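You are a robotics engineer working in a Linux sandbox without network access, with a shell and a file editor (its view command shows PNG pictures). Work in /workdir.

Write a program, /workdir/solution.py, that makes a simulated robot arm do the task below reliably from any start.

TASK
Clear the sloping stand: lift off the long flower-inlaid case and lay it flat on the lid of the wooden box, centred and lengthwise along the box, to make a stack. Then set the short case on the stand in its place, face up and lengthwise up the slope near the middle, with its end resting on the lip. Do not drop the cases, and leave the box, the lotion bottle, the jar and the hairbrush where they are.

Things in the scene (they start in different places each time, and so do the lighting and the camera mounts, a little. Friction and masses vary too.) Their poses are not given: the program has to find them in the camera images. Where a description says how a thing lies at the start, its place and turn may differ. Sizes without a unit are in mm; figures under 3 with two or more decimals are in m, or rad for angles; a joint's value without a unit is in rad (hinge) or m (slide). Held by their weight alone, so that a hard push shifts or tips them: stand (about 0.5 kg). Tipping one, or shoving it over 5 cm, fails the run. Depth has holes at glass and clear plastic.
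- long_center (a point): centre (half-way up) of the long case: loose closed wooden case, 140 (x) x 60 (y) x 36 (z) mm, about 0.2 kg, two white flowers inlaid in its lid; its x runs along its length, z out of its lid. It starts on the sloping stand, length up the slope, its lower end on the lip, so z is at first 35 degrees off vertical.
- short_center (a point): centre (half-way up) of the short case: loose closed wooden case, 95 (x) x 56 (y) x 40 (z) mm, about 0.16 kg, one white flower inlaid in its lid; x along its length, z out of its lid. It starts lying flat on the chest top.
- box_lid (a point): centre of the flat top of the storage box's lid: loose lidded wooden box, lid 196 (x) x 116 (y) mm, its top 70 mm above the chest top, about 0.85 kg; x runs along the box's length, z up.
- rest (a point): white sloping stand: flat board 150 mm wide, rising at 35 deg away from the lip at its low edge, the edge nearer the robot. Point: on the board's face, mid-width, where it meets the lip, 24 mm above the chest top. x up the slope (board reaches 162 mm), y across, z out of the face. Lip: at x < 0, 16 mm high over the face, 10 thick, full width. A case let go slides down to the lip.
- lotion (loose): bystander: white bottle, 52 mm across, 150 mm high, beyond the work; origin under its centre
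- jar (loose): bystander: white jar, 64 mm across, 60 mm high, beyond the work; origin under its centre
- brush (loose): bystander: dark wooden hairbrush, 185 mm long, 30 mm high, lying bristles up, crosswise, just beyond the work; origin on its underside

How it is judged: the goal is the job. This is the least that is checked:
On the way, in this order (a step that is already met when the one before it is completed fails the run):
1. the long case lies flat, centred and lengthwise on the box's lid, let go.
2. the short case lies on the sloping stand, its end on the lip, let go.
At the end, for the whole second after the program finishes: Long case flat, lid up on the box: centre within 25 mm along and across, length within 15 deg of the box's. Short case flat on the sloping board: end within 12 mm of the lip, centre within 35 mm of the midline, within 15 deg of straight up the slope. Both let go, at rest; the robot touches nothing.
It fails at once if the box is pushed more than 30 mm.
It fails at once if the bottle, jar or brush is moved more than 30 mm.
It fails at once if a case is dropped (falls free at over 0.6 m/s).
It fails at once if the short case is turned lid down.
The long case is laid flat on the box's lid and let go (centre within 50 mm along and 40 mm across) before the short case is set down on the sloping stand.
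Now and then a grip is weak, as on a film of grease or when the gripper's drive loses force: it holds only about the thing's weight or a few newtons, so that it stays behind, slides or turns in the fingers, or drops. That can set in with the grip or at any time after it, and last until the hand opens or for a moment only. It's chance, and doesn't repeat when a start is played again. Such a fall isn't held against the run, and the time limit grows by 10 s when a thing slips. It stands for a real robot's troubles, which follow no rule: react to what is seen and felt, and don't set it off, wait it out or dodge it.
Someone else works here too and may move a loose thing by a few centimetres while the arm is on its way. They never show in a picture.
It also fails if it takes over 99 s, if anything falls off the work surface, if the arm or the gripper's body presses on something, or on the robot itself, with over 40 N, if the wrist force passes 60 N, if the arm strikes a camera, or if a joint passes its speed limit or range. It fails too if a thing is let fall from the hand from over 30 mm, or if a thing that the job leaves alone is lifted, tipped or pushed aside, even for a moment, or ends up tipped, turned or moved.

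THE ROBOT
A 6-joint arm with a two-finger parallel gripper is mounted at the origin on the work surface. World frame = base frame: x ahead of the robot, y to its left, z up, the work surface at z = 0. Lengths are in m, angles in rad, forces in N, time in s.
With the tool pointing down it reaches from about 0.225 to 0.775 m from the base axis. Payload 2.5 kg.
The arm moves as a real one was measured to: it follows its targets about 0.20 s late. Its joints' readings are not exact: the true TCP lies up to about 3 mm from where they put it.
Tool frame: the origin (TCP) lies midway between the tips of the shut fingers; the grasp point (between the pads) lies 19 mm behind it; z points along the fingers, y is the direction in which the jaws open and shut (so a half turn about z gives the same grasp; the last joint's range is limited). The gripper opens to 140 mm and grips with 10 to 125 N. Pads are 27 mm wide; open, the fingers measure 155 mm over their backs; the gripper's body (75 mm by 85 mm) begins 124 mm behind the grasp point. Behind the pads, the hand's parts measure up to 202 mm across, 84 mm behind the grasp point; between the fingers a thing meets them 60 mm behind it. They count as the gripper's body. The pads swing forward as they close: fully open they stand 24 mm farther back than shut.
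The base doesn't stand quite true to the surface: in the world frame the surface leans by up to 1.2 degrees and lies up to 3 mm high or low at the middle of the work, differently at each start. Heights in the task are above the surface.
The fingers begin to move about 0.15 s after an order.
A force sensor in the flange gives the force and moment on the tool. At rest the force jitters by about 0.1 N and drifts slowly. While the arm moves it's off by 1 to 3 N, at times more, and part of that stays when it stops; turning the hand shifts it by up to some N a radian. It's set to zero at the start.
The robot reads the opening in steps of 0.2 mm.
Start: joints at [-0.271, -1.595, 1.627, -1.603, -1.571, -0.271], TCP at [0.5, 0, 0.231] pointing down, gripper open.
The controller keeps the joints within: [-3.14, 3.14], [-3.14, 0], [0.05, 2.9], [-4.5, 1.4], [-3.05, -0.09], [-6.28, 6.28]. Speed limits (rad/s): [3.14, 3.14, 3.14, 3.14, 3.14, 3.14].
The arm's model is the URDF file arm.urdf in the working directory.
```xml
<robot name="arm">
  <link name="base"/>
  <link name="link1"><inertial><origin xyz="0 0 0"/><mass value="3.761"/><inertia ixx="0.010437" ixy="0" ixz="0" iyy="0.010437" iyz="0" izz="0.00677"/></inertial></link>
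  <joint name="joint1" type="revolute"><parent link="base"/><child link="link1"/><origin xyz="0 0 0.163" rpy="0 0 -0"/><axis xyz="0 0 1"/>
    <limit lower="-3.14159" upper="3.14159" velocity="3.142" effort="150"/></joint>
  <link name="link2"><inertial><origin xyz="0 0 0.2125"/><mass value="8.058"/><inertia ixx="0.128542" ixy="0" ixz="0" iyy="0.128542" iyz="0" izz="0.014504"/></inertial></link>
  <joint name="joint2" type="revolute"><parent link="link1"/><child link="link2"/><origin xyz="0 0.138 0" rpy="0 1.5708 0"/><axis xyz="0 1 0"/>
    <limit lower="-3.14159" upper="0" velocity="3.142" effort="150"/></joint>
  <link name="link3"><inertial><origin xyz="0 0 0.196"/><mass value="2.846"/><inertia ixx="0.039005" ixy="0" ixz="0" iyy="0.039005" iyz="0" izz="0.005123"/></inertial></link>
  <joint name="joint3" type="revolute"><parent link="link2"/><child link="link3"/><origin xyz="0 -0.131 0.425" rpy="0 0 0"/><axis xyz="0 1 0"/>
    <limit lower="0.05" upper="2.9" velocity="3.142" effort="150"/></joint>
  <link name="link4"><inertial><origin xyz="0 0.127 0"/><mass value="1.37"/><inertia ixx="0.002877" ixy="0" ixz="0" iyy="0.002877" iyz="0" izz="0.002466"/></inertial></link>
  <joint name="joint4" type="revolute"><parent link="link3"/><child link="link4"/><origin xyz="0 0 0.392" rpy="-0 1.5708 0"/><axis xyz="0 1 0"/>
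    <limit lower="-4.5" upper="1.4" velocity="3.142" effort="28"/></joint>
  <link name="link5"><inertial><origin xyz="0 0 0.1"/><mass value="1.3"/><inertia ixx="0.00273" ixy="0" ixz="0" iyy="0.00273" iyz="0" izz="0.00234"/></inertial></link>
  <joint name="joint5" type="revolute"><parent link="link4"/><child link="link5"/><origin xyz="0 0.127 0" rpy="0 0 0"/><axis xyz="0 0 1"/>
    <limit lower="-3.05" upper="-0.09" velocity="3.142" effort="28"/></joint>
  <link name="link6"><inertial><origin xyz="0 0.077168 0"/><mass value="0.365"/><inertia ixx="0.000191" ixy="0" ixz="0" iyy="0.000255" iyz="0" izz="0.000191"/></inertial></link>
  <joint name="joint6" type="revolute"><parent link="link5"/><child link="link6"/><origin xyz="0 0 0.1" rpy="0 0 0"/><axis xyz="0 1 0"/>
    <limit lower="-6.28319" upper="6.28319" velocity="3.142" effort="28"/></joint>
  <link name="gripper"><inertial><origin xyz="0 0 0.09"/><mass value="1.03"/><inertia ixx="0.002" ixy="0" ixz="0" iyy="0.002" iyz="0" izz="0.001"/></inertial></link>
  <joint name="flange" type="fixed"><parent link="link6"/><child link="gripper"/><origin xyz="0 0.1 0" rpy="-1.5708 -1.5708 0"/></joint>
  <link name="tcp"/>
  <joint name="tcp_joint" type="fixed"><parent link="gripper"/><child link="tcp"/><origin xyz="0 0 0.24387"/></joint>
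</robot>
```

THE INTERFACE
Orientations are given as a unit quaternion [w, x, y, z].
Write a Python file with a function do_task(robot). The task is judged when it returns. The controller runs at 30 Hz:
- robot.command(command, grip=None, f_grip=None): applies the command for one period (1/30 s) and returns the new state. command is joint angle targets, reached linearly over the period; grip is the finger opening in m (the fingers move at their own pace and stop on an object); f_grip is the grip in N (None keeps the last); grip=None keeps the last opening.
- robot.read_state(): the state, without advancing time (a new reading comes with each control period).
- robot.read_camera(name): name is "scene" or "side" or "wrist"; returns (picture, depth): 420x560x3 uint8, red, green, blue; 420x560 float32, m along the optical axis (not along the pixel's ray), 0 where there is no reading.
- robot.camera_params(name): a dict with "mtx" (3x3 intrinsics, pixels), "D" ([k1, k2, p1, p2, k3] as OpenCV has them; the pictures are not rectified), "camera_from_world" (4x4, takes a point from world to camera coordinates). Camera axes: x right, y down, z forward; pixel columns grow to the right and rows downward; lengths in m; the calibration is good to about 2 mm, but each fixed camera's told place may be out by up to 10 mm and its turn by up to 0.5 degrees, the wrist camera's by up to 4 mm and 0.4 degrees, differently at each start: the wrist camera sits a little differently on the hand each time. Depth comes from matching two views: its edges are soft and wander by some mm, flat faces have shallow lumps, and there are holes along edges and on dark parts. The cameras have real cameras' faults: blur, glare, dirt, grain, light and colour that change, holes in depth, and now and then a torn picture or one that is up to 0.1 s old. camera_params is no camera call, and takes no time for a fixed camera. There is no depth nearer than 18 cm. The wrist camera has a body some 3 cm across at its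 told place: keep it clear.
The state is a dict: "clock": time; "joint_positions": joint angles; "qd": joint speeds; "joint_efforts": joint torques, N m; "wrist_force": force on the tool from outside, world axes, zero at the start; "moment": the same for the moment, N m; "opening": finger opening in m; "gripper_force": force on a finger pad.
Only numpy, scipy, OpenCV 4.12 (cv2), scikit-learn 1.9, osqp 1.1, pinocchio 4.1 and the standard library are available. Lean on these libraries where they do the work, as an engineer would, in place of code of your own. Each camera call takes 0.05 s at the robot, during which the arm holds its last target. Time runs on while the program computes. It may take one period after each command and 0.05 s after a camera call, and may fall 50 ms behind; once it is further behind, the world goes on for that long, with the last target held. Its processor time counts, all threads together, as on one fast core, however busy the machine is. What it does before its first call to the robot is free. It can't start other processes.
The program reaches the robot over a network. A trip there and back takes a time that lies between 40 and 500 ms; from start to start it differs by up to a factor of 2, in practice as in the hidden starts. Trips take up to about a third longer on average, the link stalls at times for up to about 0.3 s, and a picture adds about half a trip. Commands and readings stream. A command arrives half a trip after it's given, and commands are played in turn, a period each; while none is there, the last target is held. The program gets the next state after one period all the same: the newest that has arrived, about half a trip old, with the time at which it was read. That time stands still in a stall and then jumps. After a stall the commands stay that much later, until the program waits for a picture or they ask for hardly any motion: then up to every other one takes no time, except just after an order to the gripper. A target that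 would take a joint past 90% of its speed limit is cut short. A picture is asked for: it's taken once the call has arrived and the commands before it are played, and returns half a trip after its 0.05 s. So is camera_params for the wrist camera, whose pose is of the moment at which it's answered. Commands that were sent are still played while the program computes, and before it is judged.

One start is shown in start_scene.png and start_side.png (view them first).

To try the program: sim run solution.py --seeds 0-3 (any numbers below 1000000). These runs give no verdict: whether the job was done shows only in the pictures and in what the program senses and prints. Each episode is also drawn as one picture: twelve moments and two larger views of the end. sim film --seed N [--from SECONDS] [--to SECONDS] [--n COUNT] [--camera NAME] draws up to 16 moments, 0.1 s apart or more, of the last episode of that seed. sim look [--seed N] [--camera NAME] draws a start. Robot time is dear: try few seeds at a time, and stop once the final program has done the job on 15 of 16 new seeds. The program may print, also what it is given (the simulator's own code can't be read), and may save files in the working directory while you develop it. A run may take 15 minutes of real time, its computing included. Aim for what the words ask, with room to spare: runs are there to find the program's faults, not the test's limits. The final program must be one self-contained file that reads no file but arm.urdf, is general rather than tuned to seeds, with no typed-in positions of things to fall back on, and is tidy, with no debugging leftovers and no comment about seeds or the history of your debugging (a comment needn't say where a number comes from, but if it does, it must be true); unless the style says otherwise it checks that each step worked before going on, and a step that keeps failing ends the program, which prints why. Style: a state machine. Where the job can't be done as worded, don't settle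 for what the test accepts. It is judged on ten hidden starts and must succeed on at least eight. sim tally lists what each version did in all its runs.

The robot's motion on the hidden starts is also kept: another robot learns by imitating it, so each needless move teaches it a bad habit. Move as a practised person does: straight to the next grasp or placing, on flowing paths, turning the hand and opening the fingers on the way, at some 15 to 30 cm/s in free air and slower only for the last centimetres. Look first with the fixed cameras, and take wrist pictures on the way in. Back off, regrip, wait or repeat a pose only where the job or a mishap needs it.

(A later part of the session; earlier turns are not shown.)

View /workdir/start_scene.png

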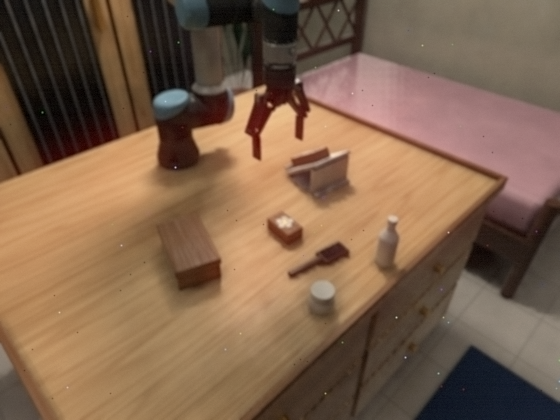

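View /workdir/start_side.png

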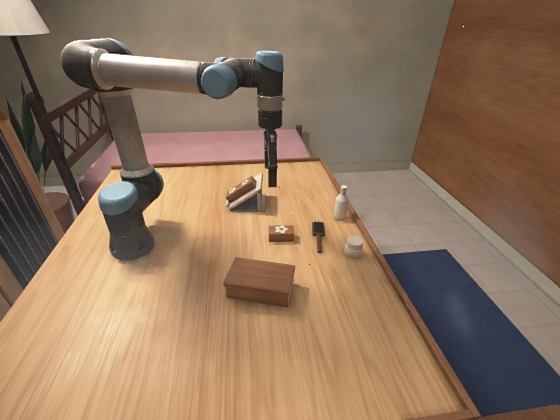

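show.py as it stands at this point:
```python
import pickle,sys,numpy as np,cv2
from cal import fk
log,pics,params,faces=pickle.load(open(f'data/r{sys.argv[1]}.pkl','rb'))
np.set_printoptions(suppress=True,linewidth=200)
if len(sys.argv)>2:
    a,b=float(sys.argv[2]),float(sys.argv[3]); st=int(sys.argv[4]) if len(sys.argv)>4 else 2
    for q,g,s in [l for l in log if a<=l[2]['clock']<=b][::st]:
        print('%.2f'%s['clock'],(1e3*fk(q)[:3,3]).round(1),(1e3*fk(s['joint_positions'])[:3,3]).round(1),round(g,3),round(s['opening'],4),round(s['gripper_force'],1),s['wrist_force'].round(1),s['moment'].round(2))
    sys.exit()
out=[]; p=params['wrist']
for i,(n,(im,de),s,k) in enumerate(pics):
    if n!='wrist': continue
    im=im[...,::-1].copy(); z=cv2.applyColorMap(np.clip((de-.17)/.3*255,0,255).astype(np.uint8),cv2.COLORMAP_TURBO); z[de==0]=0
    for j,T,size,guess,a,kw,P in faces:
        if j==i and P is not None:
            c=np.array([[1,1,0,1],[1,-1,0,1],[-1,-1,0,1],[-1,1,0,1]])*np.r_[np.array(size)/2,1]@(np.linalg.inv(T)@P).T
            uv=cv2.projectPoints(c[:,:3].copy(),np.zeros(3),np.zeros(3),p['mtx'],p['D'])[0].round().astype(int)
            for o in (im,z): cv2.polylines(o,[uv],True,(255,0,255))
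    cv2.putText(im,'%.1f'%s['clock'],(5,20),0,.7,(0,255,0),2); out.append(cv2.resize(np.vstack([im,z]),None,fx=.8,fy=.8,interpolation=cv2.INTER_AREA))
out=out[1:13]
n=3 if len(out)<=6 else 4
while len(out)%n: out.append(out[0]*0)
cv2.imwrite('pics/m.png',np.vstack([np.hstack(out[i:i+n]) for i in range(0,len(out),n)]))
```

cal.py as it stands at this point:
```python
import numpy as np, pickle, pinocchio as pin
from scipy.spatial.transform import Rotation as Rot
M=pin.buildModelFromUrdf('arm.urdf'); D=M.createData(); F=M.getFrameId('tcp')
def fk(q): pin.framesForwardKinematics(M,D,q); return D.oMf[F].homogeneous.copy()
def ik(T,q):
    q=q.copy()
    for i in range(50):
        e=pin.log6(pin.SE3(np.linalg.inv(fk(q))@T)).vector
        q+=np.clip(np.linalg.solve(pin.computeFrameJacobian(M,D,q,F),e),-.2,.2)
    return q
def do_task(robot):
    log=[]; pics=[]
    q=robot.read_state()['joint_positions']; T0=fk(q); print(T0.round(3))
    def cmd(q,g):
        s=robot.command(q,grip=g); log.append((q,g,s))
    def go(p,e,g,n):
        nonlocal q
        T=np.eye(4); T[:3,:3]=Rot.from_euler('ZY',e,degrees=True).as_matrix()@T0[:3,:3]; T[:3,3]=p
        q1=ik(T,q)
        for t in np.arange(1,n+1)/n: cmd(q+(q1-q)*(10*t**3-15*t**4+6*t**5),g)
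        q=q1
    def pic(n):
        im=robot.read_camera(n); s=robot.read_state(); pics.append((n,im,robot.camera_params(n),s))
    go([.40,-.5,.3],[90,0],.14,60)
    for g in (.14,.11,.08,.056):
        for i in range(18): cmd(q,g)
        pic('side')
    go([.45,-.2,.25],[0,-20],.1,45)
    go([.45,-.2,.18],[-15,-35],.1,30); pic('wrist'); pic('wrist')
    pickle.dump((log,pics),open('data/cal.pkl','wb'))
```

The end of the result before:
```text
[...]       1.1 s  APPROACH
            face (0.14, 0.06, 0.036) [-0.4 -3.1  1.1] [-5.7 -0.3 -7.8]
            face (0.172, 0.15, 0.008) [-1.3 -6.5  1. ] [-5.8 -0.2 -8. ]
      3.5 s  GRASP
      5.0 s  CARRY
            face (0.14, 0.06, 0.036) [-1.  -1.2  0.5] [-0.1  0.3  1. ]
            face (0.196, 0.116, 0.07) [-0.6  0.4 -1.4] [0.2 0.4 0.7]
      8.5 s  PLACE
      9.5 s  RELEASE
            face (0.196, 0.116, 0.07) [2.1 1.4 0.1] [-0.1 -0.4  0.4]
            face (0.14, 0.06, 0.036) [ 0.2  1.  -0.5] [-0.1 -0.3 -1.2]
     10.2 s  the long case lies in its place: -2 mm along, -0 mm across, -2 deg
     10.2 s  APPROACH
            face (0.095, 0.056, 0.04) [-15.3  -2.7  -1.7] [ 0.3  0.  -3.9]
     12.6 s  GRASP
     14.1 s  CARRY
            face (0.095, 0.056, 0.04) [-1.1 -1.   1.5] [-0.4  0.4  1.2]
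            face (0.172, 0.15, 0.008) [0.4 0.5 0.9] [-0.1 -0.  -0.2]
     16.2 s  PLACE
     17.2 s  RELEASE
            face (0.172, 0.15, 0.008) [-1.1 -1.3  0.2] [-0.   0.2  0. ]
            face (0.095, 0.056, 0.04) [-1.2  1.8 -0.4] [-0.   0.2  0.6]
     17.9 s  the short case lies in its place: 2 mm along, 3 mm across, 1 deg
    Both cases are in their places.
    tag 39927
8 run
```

```bash
cd /workdir; python3 show.py 67555 12.5 14.2 1; echo; python3 show.py 71462 2.3 4.6;echo; python3 show.py 71462 14.9 16.3; python3 - <<'E'
import pickle,glob,numpy as np
from cal import fk
np.set_printoptions(suppress=True,linewidth=200)
for t in '27921 51382 67555 59503 49407 71462 42625 39927'.split():
    log,pics,params,faces=pickle.load(open(f'data/r{t}.pkl','rb'))
    f=np.array([np.linalg.norm(l[2]['wrist_force']) for l in log]); print(t,'peak',f.max().round(1),log[f.argmax()][2]['clock'])
    for n,im,s,k in pics[3:]:
        T=fk(log[k-1][0]); M=fk(s['joint_positions']); V=fk(s['joint_positions']+s['qd']*.01)
        print('   %.2f'%s['clock'],'res',((np.linalg.inv(T)@M)[:3,3]*1e3).round(1),'v',((np.linalg.inv(M)@V)[:3,3]*1e5).round())
E
python3 show.py 71462
```

View /workdir/pics/m.png

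```text
12.53 [456.6  62.    7.9] [456.6  62.    8.2] 0.0 0.102 0.0 [ 0.7 -0.2  0.3] [ 0.   -0.06  0.01]
12.56 [456.6  62.    7.9] [456.6  62.    8.1] 0.0 0.0941 0.0 [ 0.5 -0.2  0.1] [-0.   -0.05  0.  ]
12.59 [456.6  62.    7.9] [456.6  62.    8.1] 0.0 0.0857 0.0 [ 0.6 -0.1  0.4] [ 0.01 -0.04  0.01]
12.62 [456.6  62.    7.9] [456.6  62.    8. ] 0.0 0.0795 0.0 [ 0.6 -0.   0.4] [ 0.   -0.05  0.01]
12.64 [456.6  62.    7.9] [456.6  62.    8. ] 0.0 0.0733 0.0 [ 0.4 -0.1  0.3] [ 0.01 -0.04  0.01]
12.68 [456.6  62.    7.9] [456.6  62.    8. ] 0.0 0.0628 0.0 [ 0.8 -0.2  0.3] [-0.   -0.03  0.01]
12.72 [456.6  62.    7.9] [456.8  62.    8.1] 0.0 0.0554 25.5 [3.2 0.2 2.2] [ 0.05 -0.69  0.  ]
12.75 [456.6  62.    8.1] [456.8  62.    8.1] 0.0 0.0554 25.8 [ 0.5 -0.1  2.5] [0.18 0.04 0.01]
12.79 [456.6  62.    8.9] [456.8  62.    8.1] 0.0 0.0554 25.9 [ 0.6 -0.   3.9] [ 0.18  0.08 -0.  ]
12.82 [456.7  62.   10.5] [456.8  62.    8.1] 0.0 0.0554 25.9 [ 0.4 -0.   3.9] [0.17 0.1  0.  ]
12.85 [456.7  62.   13.2] [456.8  62.    8.1] 0.0 0.0554 25.9 [ 0.3 -0.1  4.1] [0.18 0.11 0.  ]
12.89 [456.8  61.9  16.9] [456.8  62.    8.1] 0.0 0.0554 25.9 [0.4 0.2 3.9] [ 0.17  0.13 -0.  ]
12.92 [456.9  61.8  21.4] [456.8  62.    8.1] 0.0 0.0552 26.1 [ 0.3 -0.2  2.4] [ 0.03 -0.05  0.03]
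12.95 [457.1  61.3  26.5] [456.8  62.    8.1] 0.0 0.0552 26.1 [ 0.5 -0.   2.7] [ 0.08 -0.04  0.03]
12.98 [457.4  60.3  32.5] [456.8  62.    8.1] 0.0 0.0552 25.9 [ 1.4 -0.1  0.8] [ 0.02 -0.25  0.01]
13.01 [457.9  58.   38.9] [456.7  62.    8.1] 0.0 0.0556 16.5 [ 0.8 -0.2 -0.7] [ 0.   -0.13  0.01]
13.04 [458.9  54.   45.3] [456.6  62.    8.2] 0.0 0.0556 13.5 [ 0.9 -0.4 -1. ] [-0.03 -0.11  0.01]
13.09 [460.1  48.4  50.8] [456.4  62.    9.1] 0.0 0.0556 12.6 [ 0.6 -0.4 -1.5] [-0.08 -0.07  0.  ]
13.12 [461.5  41.8  55.5] [456.5  62.   10. ] 0.0 0.0556 12.4 [ 0.6 -0.4 -1.9] [-0.07 -0.06  0.  ]
13.14 [463.1  34.2  59.5] [456.4  62.   11.2] 0.0 0.0556 12.0 [ 0.5 -0.1 -1.9] [ 0.   -0.05  0.01]
13.19 [464.9  25.5  63.2] [456.5  61.9  14.7] 0.0 0.0556 10.9 [ 0.2  0.5 -2.2] [ 0.14 -0.02  0.01]
13.21 [466.9  16.1  66.5] [456.6  61.8  16.3] 0.0 0.0556 10.5 [ 0.9  0.9 -2.4] [ 0.16 -0.02  0.01]
13.25 [468.9   6.4  69.4] [456.8  61.3  20.8] 0.0 0.0556 9.4 [ 0.5  1.3 -2. ] [ 0.24 -0.02  0.01]
13.29 [470.9  -3.1  71.9] [457.3  60.   26.4] 0.0 0.0556 8.3 [ 0.5  2.3 -1.9] [ 0.32 -0.01  0.01]
13.32 [472.8 -12.3  74.1] [457.9  58.1  31.3] 0.0 0.0556 7.4 [-0.5  2.1 -0.4] [ 0.37 -0.01  0.  ]
13.34 [474.6 -21.3  76. ] [458.3  56.8  33.8] 0.0 0.0556 8.2 [-1.1  2.4 -0.2] [ 0.37 -0.02  0.01]
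13.38 [476.5 -30.3  77.9] [459.5  52.5  40. ] 0.0 0.0552 11.3 [-0.3  2.8 -1.1] [ 0.37 -0.01  0.  ]
13.42 [478.3 -39.2  79.6] [460.6  48.   44.9] 0.0 0.0486 0.0 [0.3 2.9 0.2] [0.31 0.02 0.01]
13.45 [480.2 -48.2  81.2] [462.   42.5  49.5] 0.0 0.0352 0.0 [1.1 1.3 0.8] [ 0.17 -0.    0.01]
13.48 [481.6 -55.5  82.5] [463.5  36.   53.8] 0.0 0.0216 0.0 [-0.1  1.2  0.3] [0.15 0.03 0.01]
13.51 [482.8 -60.9  83.4] [464.7  30.7  56.7] 0.0 0.0115 0.0 [-0.   1.1  0.3] [0.12 0.06 0.  ]
13.56 [483.5 -64.5  84. ] [467.3  19.1  62.1] 0.0 0.0004 0.0 [ 0.3  0.8 -0.1] [ 0.08  0.07 -0.  ]
13.59 [483.9 -66.3  84.3] [469.   10.8  65.3] 0.0 0.0 0.0 [-0.2  1.  -0.2] [0.06 0.11 0.  ]
13.62 [483.8 -66.1  84.5] [470.8   2.4  68.1] 0.0 0.0 0.0 [-0.3  1.7 -0.8] [ 0.07  0.13 -0.  ]
13.64 [483.5 -65.6  85.2] [471.8  -1.9  69.4] 0.0 0.0 0.0 [-0.6  1.3 -0.2] [0.07 0.15 0.  ]
13.68 [482.9 -64.5  86.7] [473.6 -10.6  71.9] 0.0 0.0 0.0 [-0.9  1.4  0.4] [ 0.04  0.2  -0.01]
13.72 [481.9 -62.6  89.1] [475.8 -21.3  74.6] 0.0 0.0 0.0 [-0.4 -0.  -0.1] [-0.02  0.22 -0.01]
13.75 [480.4 -60.   92.5] [477.5 -29.6  76.5] 0.0 0.0 0.0 [-0.6 -1.3 -0.2] [-0.07  0.23 -0.02]
13.77 [478.6 -56.8  96.7] [478.2 -33.5  77.4] 0.0 0.0 0.0 [-0.9 -0.9 -0.5] [-0.08  0.25 -0.02]
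13.82 [476.6 -53.1 101.6] [480.4 -45.4  80. ] 0.0 0.0 0.0 [ 0.3 -1.4 -0.1] [-0.15  0.29 -0.03]
13.86 [474.2 -48.9 107.1] [481.3 -50.6  81. ] 0.0 0.0 0.0 [ 0.2 -1.6 -0.7] [-0.14  0.32 -0.03]
13.88 [471.6 -44.1 113.3] [481.8 -53.7  81.8] 0.0 0.0 0.0 [-0.1 -0.8 -0.8] [-0.13  0.32 -0.04]
13.91 [468.6 -38.8 120.2] [482.1 -56.2  82.5] 0.0 0.0 0.0 [ 0.1 -0.7 -1. ] [-0.12  0.31 -0.04]
13.96 [465.5 -33.1 127.6] [482.2 -59.2  84.1] 0.0 0.0 0.0 [-0.4 -0.6 -1. ] [-0.09  0.35 -0.03]
13.98 [462.1 -27.  135.4] [482.  -59.9  85.1] 0.14 0.0 0.0 [-0.1 -0.3 -0.7] [-0.08  0.34 -0.04]
14.01 [458.8 -21.  143.1] [481.7 -60.1  86.4] 0.14 0.0 0.0 [-0.1 -0.3 -0.7] [-0.08  0.34 -0.03]
14.05 [455.5 -15.1 150.7] [480.8 -59.3  89.3] 0.14 0.0 0.0 [ 0.1 -0.5 -1.5] [-0.08  0.34 -0.02]
14.08 [452.3  -9.4 157.9] [479.7 -57.8  92.3] 0.14 0.0 0.0 [ 0.9  0.1 -1.8] [-0.07  0.33 -0.03]
14.12 [449.2  -3.8 164.9] [478.  -55.   96.9] 0.14 0.0 0.0 [ 0.7  0.3 -2. ] [-0.05  0.32 -0.01]
14.16 [446.2   1.7 171.8] [476.3 -52.  101.3] 0.14 0.0 0.0 [ 0.8 -0.2 -1.7] [-0.04  0.3  -0.02]
14.19 [443.1   7.3 178.6] [474.4 -48.4 106.3] 0.14 0.0 0.0 [ 0.4 -0.8 -1.2] [-0.05  0.3  -0.02]

2.57 [376.8 201.6 138.3] [377.6 200.1 139.4] 0.11 0.11 0.0 [-1.5 -0.3  1.1] [0.22 1.11 0.04]
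2.63 [377.4 202.1 136.2] [377.1 200.8 138.9] 0.11 0.11 0.0 [-1.1 -0.3  0.8] [0.2  1.1  0.02]
2.69 [379.4 203.2 130.3] [376.9 201.1 138.7] 0.11 0.11 0.0 [-0.8 -0.4  1.1] [0.18 1.09 0.01]
2.76 [383.7 204.2 120.8] [376.8 201.4 138.6] 0.11 0.11 0.0 [-0.7 -0.5  1.1] [0.19 1.08 0.01]
2.83 [391.4 204.2 107.5] [377.1 201.6 138. ] 0.11 0.11 0.0 [-1.  -0.4  1.7] [0.18 1.05 0.01]
2.90 [401.8 203.2  92.6] [377.8 202.1 136. ] 0.11 0.11 0.0 [-1.7 -0.4  1.7] [0.17 1.04 0.01]
2.97 [411.1 201.9  79.9] [379.7 202.9 131.6] 0.11 0.11 0.0 [-2.  -0.7  1.8] [0.15 1.09 0.02]
3.03 [416.6 201.   72.4] [383.2 203.8 124.7] 0.11 0.11 0.0 [-2.2 -0.1  1.7] [0.17 1.14 0.03]
3.10 [417.6 200.9  71.1] [388.7 204.2 115.3] 0.11 0.11 0.0 [-2.  -0.6  0.8] [0.19 1.16 0.03]
3.15 [417.6 200.9  71.1] [394.  204.1 106.9] 0.11 0.11 0.0 [-1.1 -0.6  1.2] [0.18 1.15 0.03]
3.23 [417.6 200.9  71.1] [402.5 203.4  93.9] 0.11 0.11 0.0 [-1.4 -0.3  0.9] [0.18 1.14 0.04]
3.30 [417.6 200.9  71.1] [409.3 202.3  83.3] 0.11 0.11 0.0 [-0.8 -0.9  0.2] [0.17 1.15 0.03]
3.37 [417.6 200.9  71.1] [413.  201.6  77.5] 0.11 0.11 0.0 [-1.  -0.6  0.8] [0.18 1.15 0.01]
3.43 [417.6 200.9  71.1] [415.2 201.2  74.4] 0.0 0.11 0.0 [-1.5  0.   0.8] [0.17 1.16 0.03]
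3.50 [417.6 200.9  71.1] [416.3 201.   72.8] 0.0 0.11 0.0 [-1.4 -0.2  1. ] [0.17 1.14 0.01]
3.57 [417.6 200.9  71.1] [416.9 201.   71.9] 0.0 0.11 0.0 [-1.7  0.3  1.1] [0.17 1.15 0.03]
3.63 [417.6 200.9  71.1] [417.3 200.9  71.5] 0.0 0.11 0.0 [-1.6  0.1  0.9] [0.17 1.14 0.02]
3.69 [417.6 200.9  71.1] [417.4 200.9  71.4] 0.0 0.104 0.0 [-1.5 -0.1  0.9] [0.17 1.13 0.03]
3.77 [417.6 200.9  71.1] [417.5 200.9  71.2] 0.0 0.0855 0.0 [-1.5 -0.1  0.8] [0.16 1.14 0.03]
3.83 [417.6 200.9  71.1] [417.6 200.8  71.2] 0.0 0.069 0.2 [-2.  -1.3  1.1] [-0.09  1.15 -0.14]
3.89 [417.6 200.9  71.1] [417.8 200.9  71.4] 0.0 0.0589 26.9 [ 0.2 -0.4  1. ] [0.02 0.54 0.03]
3.97 [417.  201.   71.9] [417.8 200.9  71.3] 0.0 0.0589 27.2 [-2.5  0.1  3.3] [ 0.    0.94 -0.03]
4.03 [414.5 201.3  75.4] [417.8 200.9  71.4] 0.0 0.0589 27.2 [-2.6 -0.   3.6] [-0.01  0.96 -0.04]
4.10 [410.  201.7  82.1] [417.8 200.9  71.3] 0.0 0.0589 27.3 [-2.6 -0.1  3.5] [-0.03  0.96 -0.04]
4.17 [404.5 200.7  91.8] [417.6 200.9  71.4] 0.0 0.0589 26.9 [ 0.  -0.2  0.1] [0.2  0.89 0.1 ]
4.23 [400.2 194.9 103.6] [416.9 200.9  71.8] 0.0 0.0589 26.8 [ 0.2 -0.4 -1.3] [0.15 1.1  0.02]
4.30 [399.3 183.9 113.3] [415.2 201.1  74. ] 0.0 0.0589 26.8 [ 0.3 -0.4 -1.5] [0.17 1.1  0.03]
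4.37 [401.1 168.9 120.9] [412.2 201.2  78.4] 0.0 0.0589 26.8 [ 0.   0.4 -2.5] [0.3  1.62 0.07]
4.43 [404.8 150.  127.5] [408.4 200.3  85.3] 0.0 0.0589 26.8 [-0.5  1.2 -2.2] [0.39 1.68 0.13]
4.50 [409.4 131.  132.3] [405.  196.7  94.2] 0.0 0.0589 26.9 [-2.3  1.7 -2.3] [0.42 1.65 0.15]
4.57 [414.1 113.1 136. ] [403.2 189.4 103.3] 0.0 0.0589 26.9 [-2.4  2.1 -0.9] [0.43 1.63 0.18]

14.90 [400.5 202.2  71. ] [379.7 213.5  99.7] 0.0 0.055 26.1 [-2.   0.7  0.3] [0.28 1.57 0.06]
14.97 [401.9 201.8  67.1] [383.3 211.3  95.8] 0.0 0.055 26.1 [-2.3 -0.2  0.4] [0.25 1.55 0.04]
15.03 [402.5 201.7  64. ] [388.1 208.6  89.7] 0.0 0.055 26.1 [-1.8 -0.  -0.4] [0.23 1.5  0.02]
15.09 [402.8 201.7  61.7] [392.2 206.4  83.8] 0.0 0.055 26.1 [-0.5 -0.4 -0.1] [0.21 1.47 0.01]
15.17 [402.8 201.7  60.1] [396.3 204.3  77.1] 0.0 0.055 26.1 [-0.8  0.3 -1.7] [0.21 1.49 0.02]
15.22 [402.8 201.7  60.1] [398.3 203.4  73.2] 0.0 0.055 26.1 [-0.5 -0.2 -1.2] [0.21 1.49 0.01]
15.30 [402.8 201.7  60.1] [400.6 202.4  68.1] 0.0 0.055 26.2 [ 1.4 -0.9  1.7] [0.03 0.56 0.06]
15.35 [402.8 201.7  60.1] [401.5 202.1  65.9] 0.0 0.055 26.2 [ 0.3 -0.8  0.9] [0.07 0.69 0.07]
15.43 [402.8 201.7  60.1] [402.5 201.8  63.2] 0.0 0.0552 27.9 [-8.6 -0.1 18. ] [-0.86  0.18 -0.34]
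15.50 [402.8 201.7  60.1] [403.5 201.8  63.1] 0.0 0.0552 28.4 [-8.6 -0.5 23.6] [-1.15 -0.65 -0.36]
15.57 [402.8 201.7  60.1] [404.  201.8  63. ] 0.0 0.0552 28.7 [-9.9 -0.7 27.1] [-1.31 -0.99 -0.42]
15.63 [402.8 201.7  60.1] [404.4 201.8  63. ] 0.0 0.0552 28.8 [-10.1  -1.   28.9] [-1.39 -1.23 -0.42]
15.69 [402.8 201.7  60.1] [404.5 201.9  63. ] 0.106 0.0552 29.0 [-11.4  -0.9  30.2] [-1.46 -1.11 -0.5 ]
15.77 [402.8 201.7  60.1] [404.6 201.8  63. ] 0.106 0.0552 28.9 [-10.5  -1.1  30.3] [-1.49 -1.38 -0.47]
15.83 [402.8 201.7  60.1] [404.6 201.8  63. ] 0.106 0.0552 28.9 [-10.4  -1.2  30.5] [-1.57 -1.39 -0.51]
15.90 [402.8 201.7  60.1] [404.6 201.8  63. ] 0.106 0.0552 29.0 [-10.6  -1.2  30.7] [-1.58 -1.41 -0.51]
16.22 [402.6 201.7  60.3] [402.8 201.7  60.1] 0.106 0.1061 0.0 [-1.2 -0.3  1.1] [0.17 1.09 0.02]
16.29 [401.  201.9  62.7] [402.8 201.7  60.1] 0.106 0.1061 0.0 [-1.2 -0.1  1.1] [0.15 1.09 0.02]
27921 peak 5.4 3.75
   2.45 res [ 0.  -0.5 -0.3] v [-0.  5.  3.]
   6.58 res [-0.1  0.6  0.2] v [ 0. -6.  1.]
   8.13 res [-0. -0. -0.] v [-0.  0. -0.]
   10.22 res [ 0.5 -0.7 -0.6] v [-4.  7.  6.]
   13.38 res [-0.4 -0.5  0. ] v [1. 5. 1.]
   14.88 res [-0. -0.  0.] v [-0.  0.  0.]
51382 peak 15.5 18.025
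   3.67 res [ 0.3  0.6 -0.1] v [-3. -6.  1.]
   8.57 res [-0.5 -0.5  0.1] v [3. 4. 1.]
   10.19 res [-0. -0.  0.] v [0. 0. 0.]
   12.26 res [-0.8  0.5 -0.5] v [ 8. -4.  4.]
   16.77 res [ 0.1  0.4 -0.1] v [-4. -3.  3.]
   18.40 res [0. 0. 0.] v [ 0. -0. -0.]
67555 peak 26.8 17.8
   3.05 res [-0.1 -0.5 -0.3] v [1. 5. 4.]
   7.74 res [ 0.3  1.4 -0.1] v [ -4. -14.   3.]
   9.37 res [-0. -0.  0.] v [-0.  0. -0.]
   11.38 res [ 0.3 -0.6 -0.4] v [-3.  6.  4.]
   15.12 res [0.2 0.3 0.2] v [-2. -3. -3.]
   16.48 res [-0.1 -0.  -0.5] v [2. 0. 5.]
   20.22 res [-0.6 -0.5 -0. ] v [2. 4. 2.]
   21.77 res [ 0.  0. -0.] v [-1. -0.  0.]
59503 peak 19.8 18.0917
   3.68 res [ 0.3  0.8 -0.2] v [-4. -8.  2.]
   8.78 res [-0.5 -0.3  0.1] v [4. 3. 1.]
   10.47 res [ 0.  0. -0.] v [-0. -0.  1.]
   13.13 res [-0.2  0.6 -0.3] v [ 3. -6.  2.]
   16.83 res [ 0.1  0.5 -0.3] v [-5. -5.  5.]
   18.48 res [0. 0. 0.] v [ 0.  0. -0.]
49407 peak 17.4 4.95
   3.54 res [-0.1 -0.5 -0.2] v [0. 5. 2.]
   7.86 res [0.1 0.4 0. ] v [-2. -3.  1.]
   9.54 res [-0. -0. -0.] v [ 0. -0.  0.]
   11.53 res [ 0.4 -0.6 -0.4] v [-3.  6.  4.]
   15.15 res [-0.4 -0.2  0.1] v [1. 1. 0.]
   16.83 res [-0.  0. -0.] v [0. 0. 0.]
71462 peak 32.6 15.8667
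   2.53 res [ 1.9  1.8 -0.1] v [-20. -18.   2.]
   6.93 res [-0.2 -0.8 -0.2] v [1. 6. 4.]
   8.47 res [-0.  0.  0.] v [ 1.  0. -1.]
   10.81 res [-0.2  0.5 -0.3] v [ 2. -5.  2.]
   14.53 res [ 1.1  0.2 -1.2] v [-14.  -1.  13.]
   16.19 res [-0.  0. -0.] v [-0.  0.  0.]
42625 peak 14.8 17.3917
   3.23 res [ 1.  -2.2 -0.4] v [-10.  21.   4.]
   8.12 res [-0.4  0.7  0.1] v [ 2. -6.  2.]
   9.67 res [ 0.  0. -0.] v [-0. -0.  0.]
   12.28 res [-1.1 -2.6 -1.1] v [11. 26. 11.]
   16.12 res [ 0.4 -0.3 -0.4] v [-5.  2.  5.]
   17.60 res [ 0. -0. -0.] v [0. 0. 0.]
39927 peak 4.4 17.475
   3.55 res [-0.1  0.3 -0.2] v [ 0. -3.  2.]
   8.50 res [ 0.1 -0.5  0.2] v [-2.  4.  1.]
   10.22 res [ 0.  0. -0.] v [ 0. -0. -0.]
   12.62 res [-0.1  0.5 -0.2] v [ 1. -5.  2.]
   16.25 res [-0.5  0.6  0. ] v [ 2. -5.  1.]
   17.89 res [-0.  0.  0.] v [-1. -1.  0.]
```

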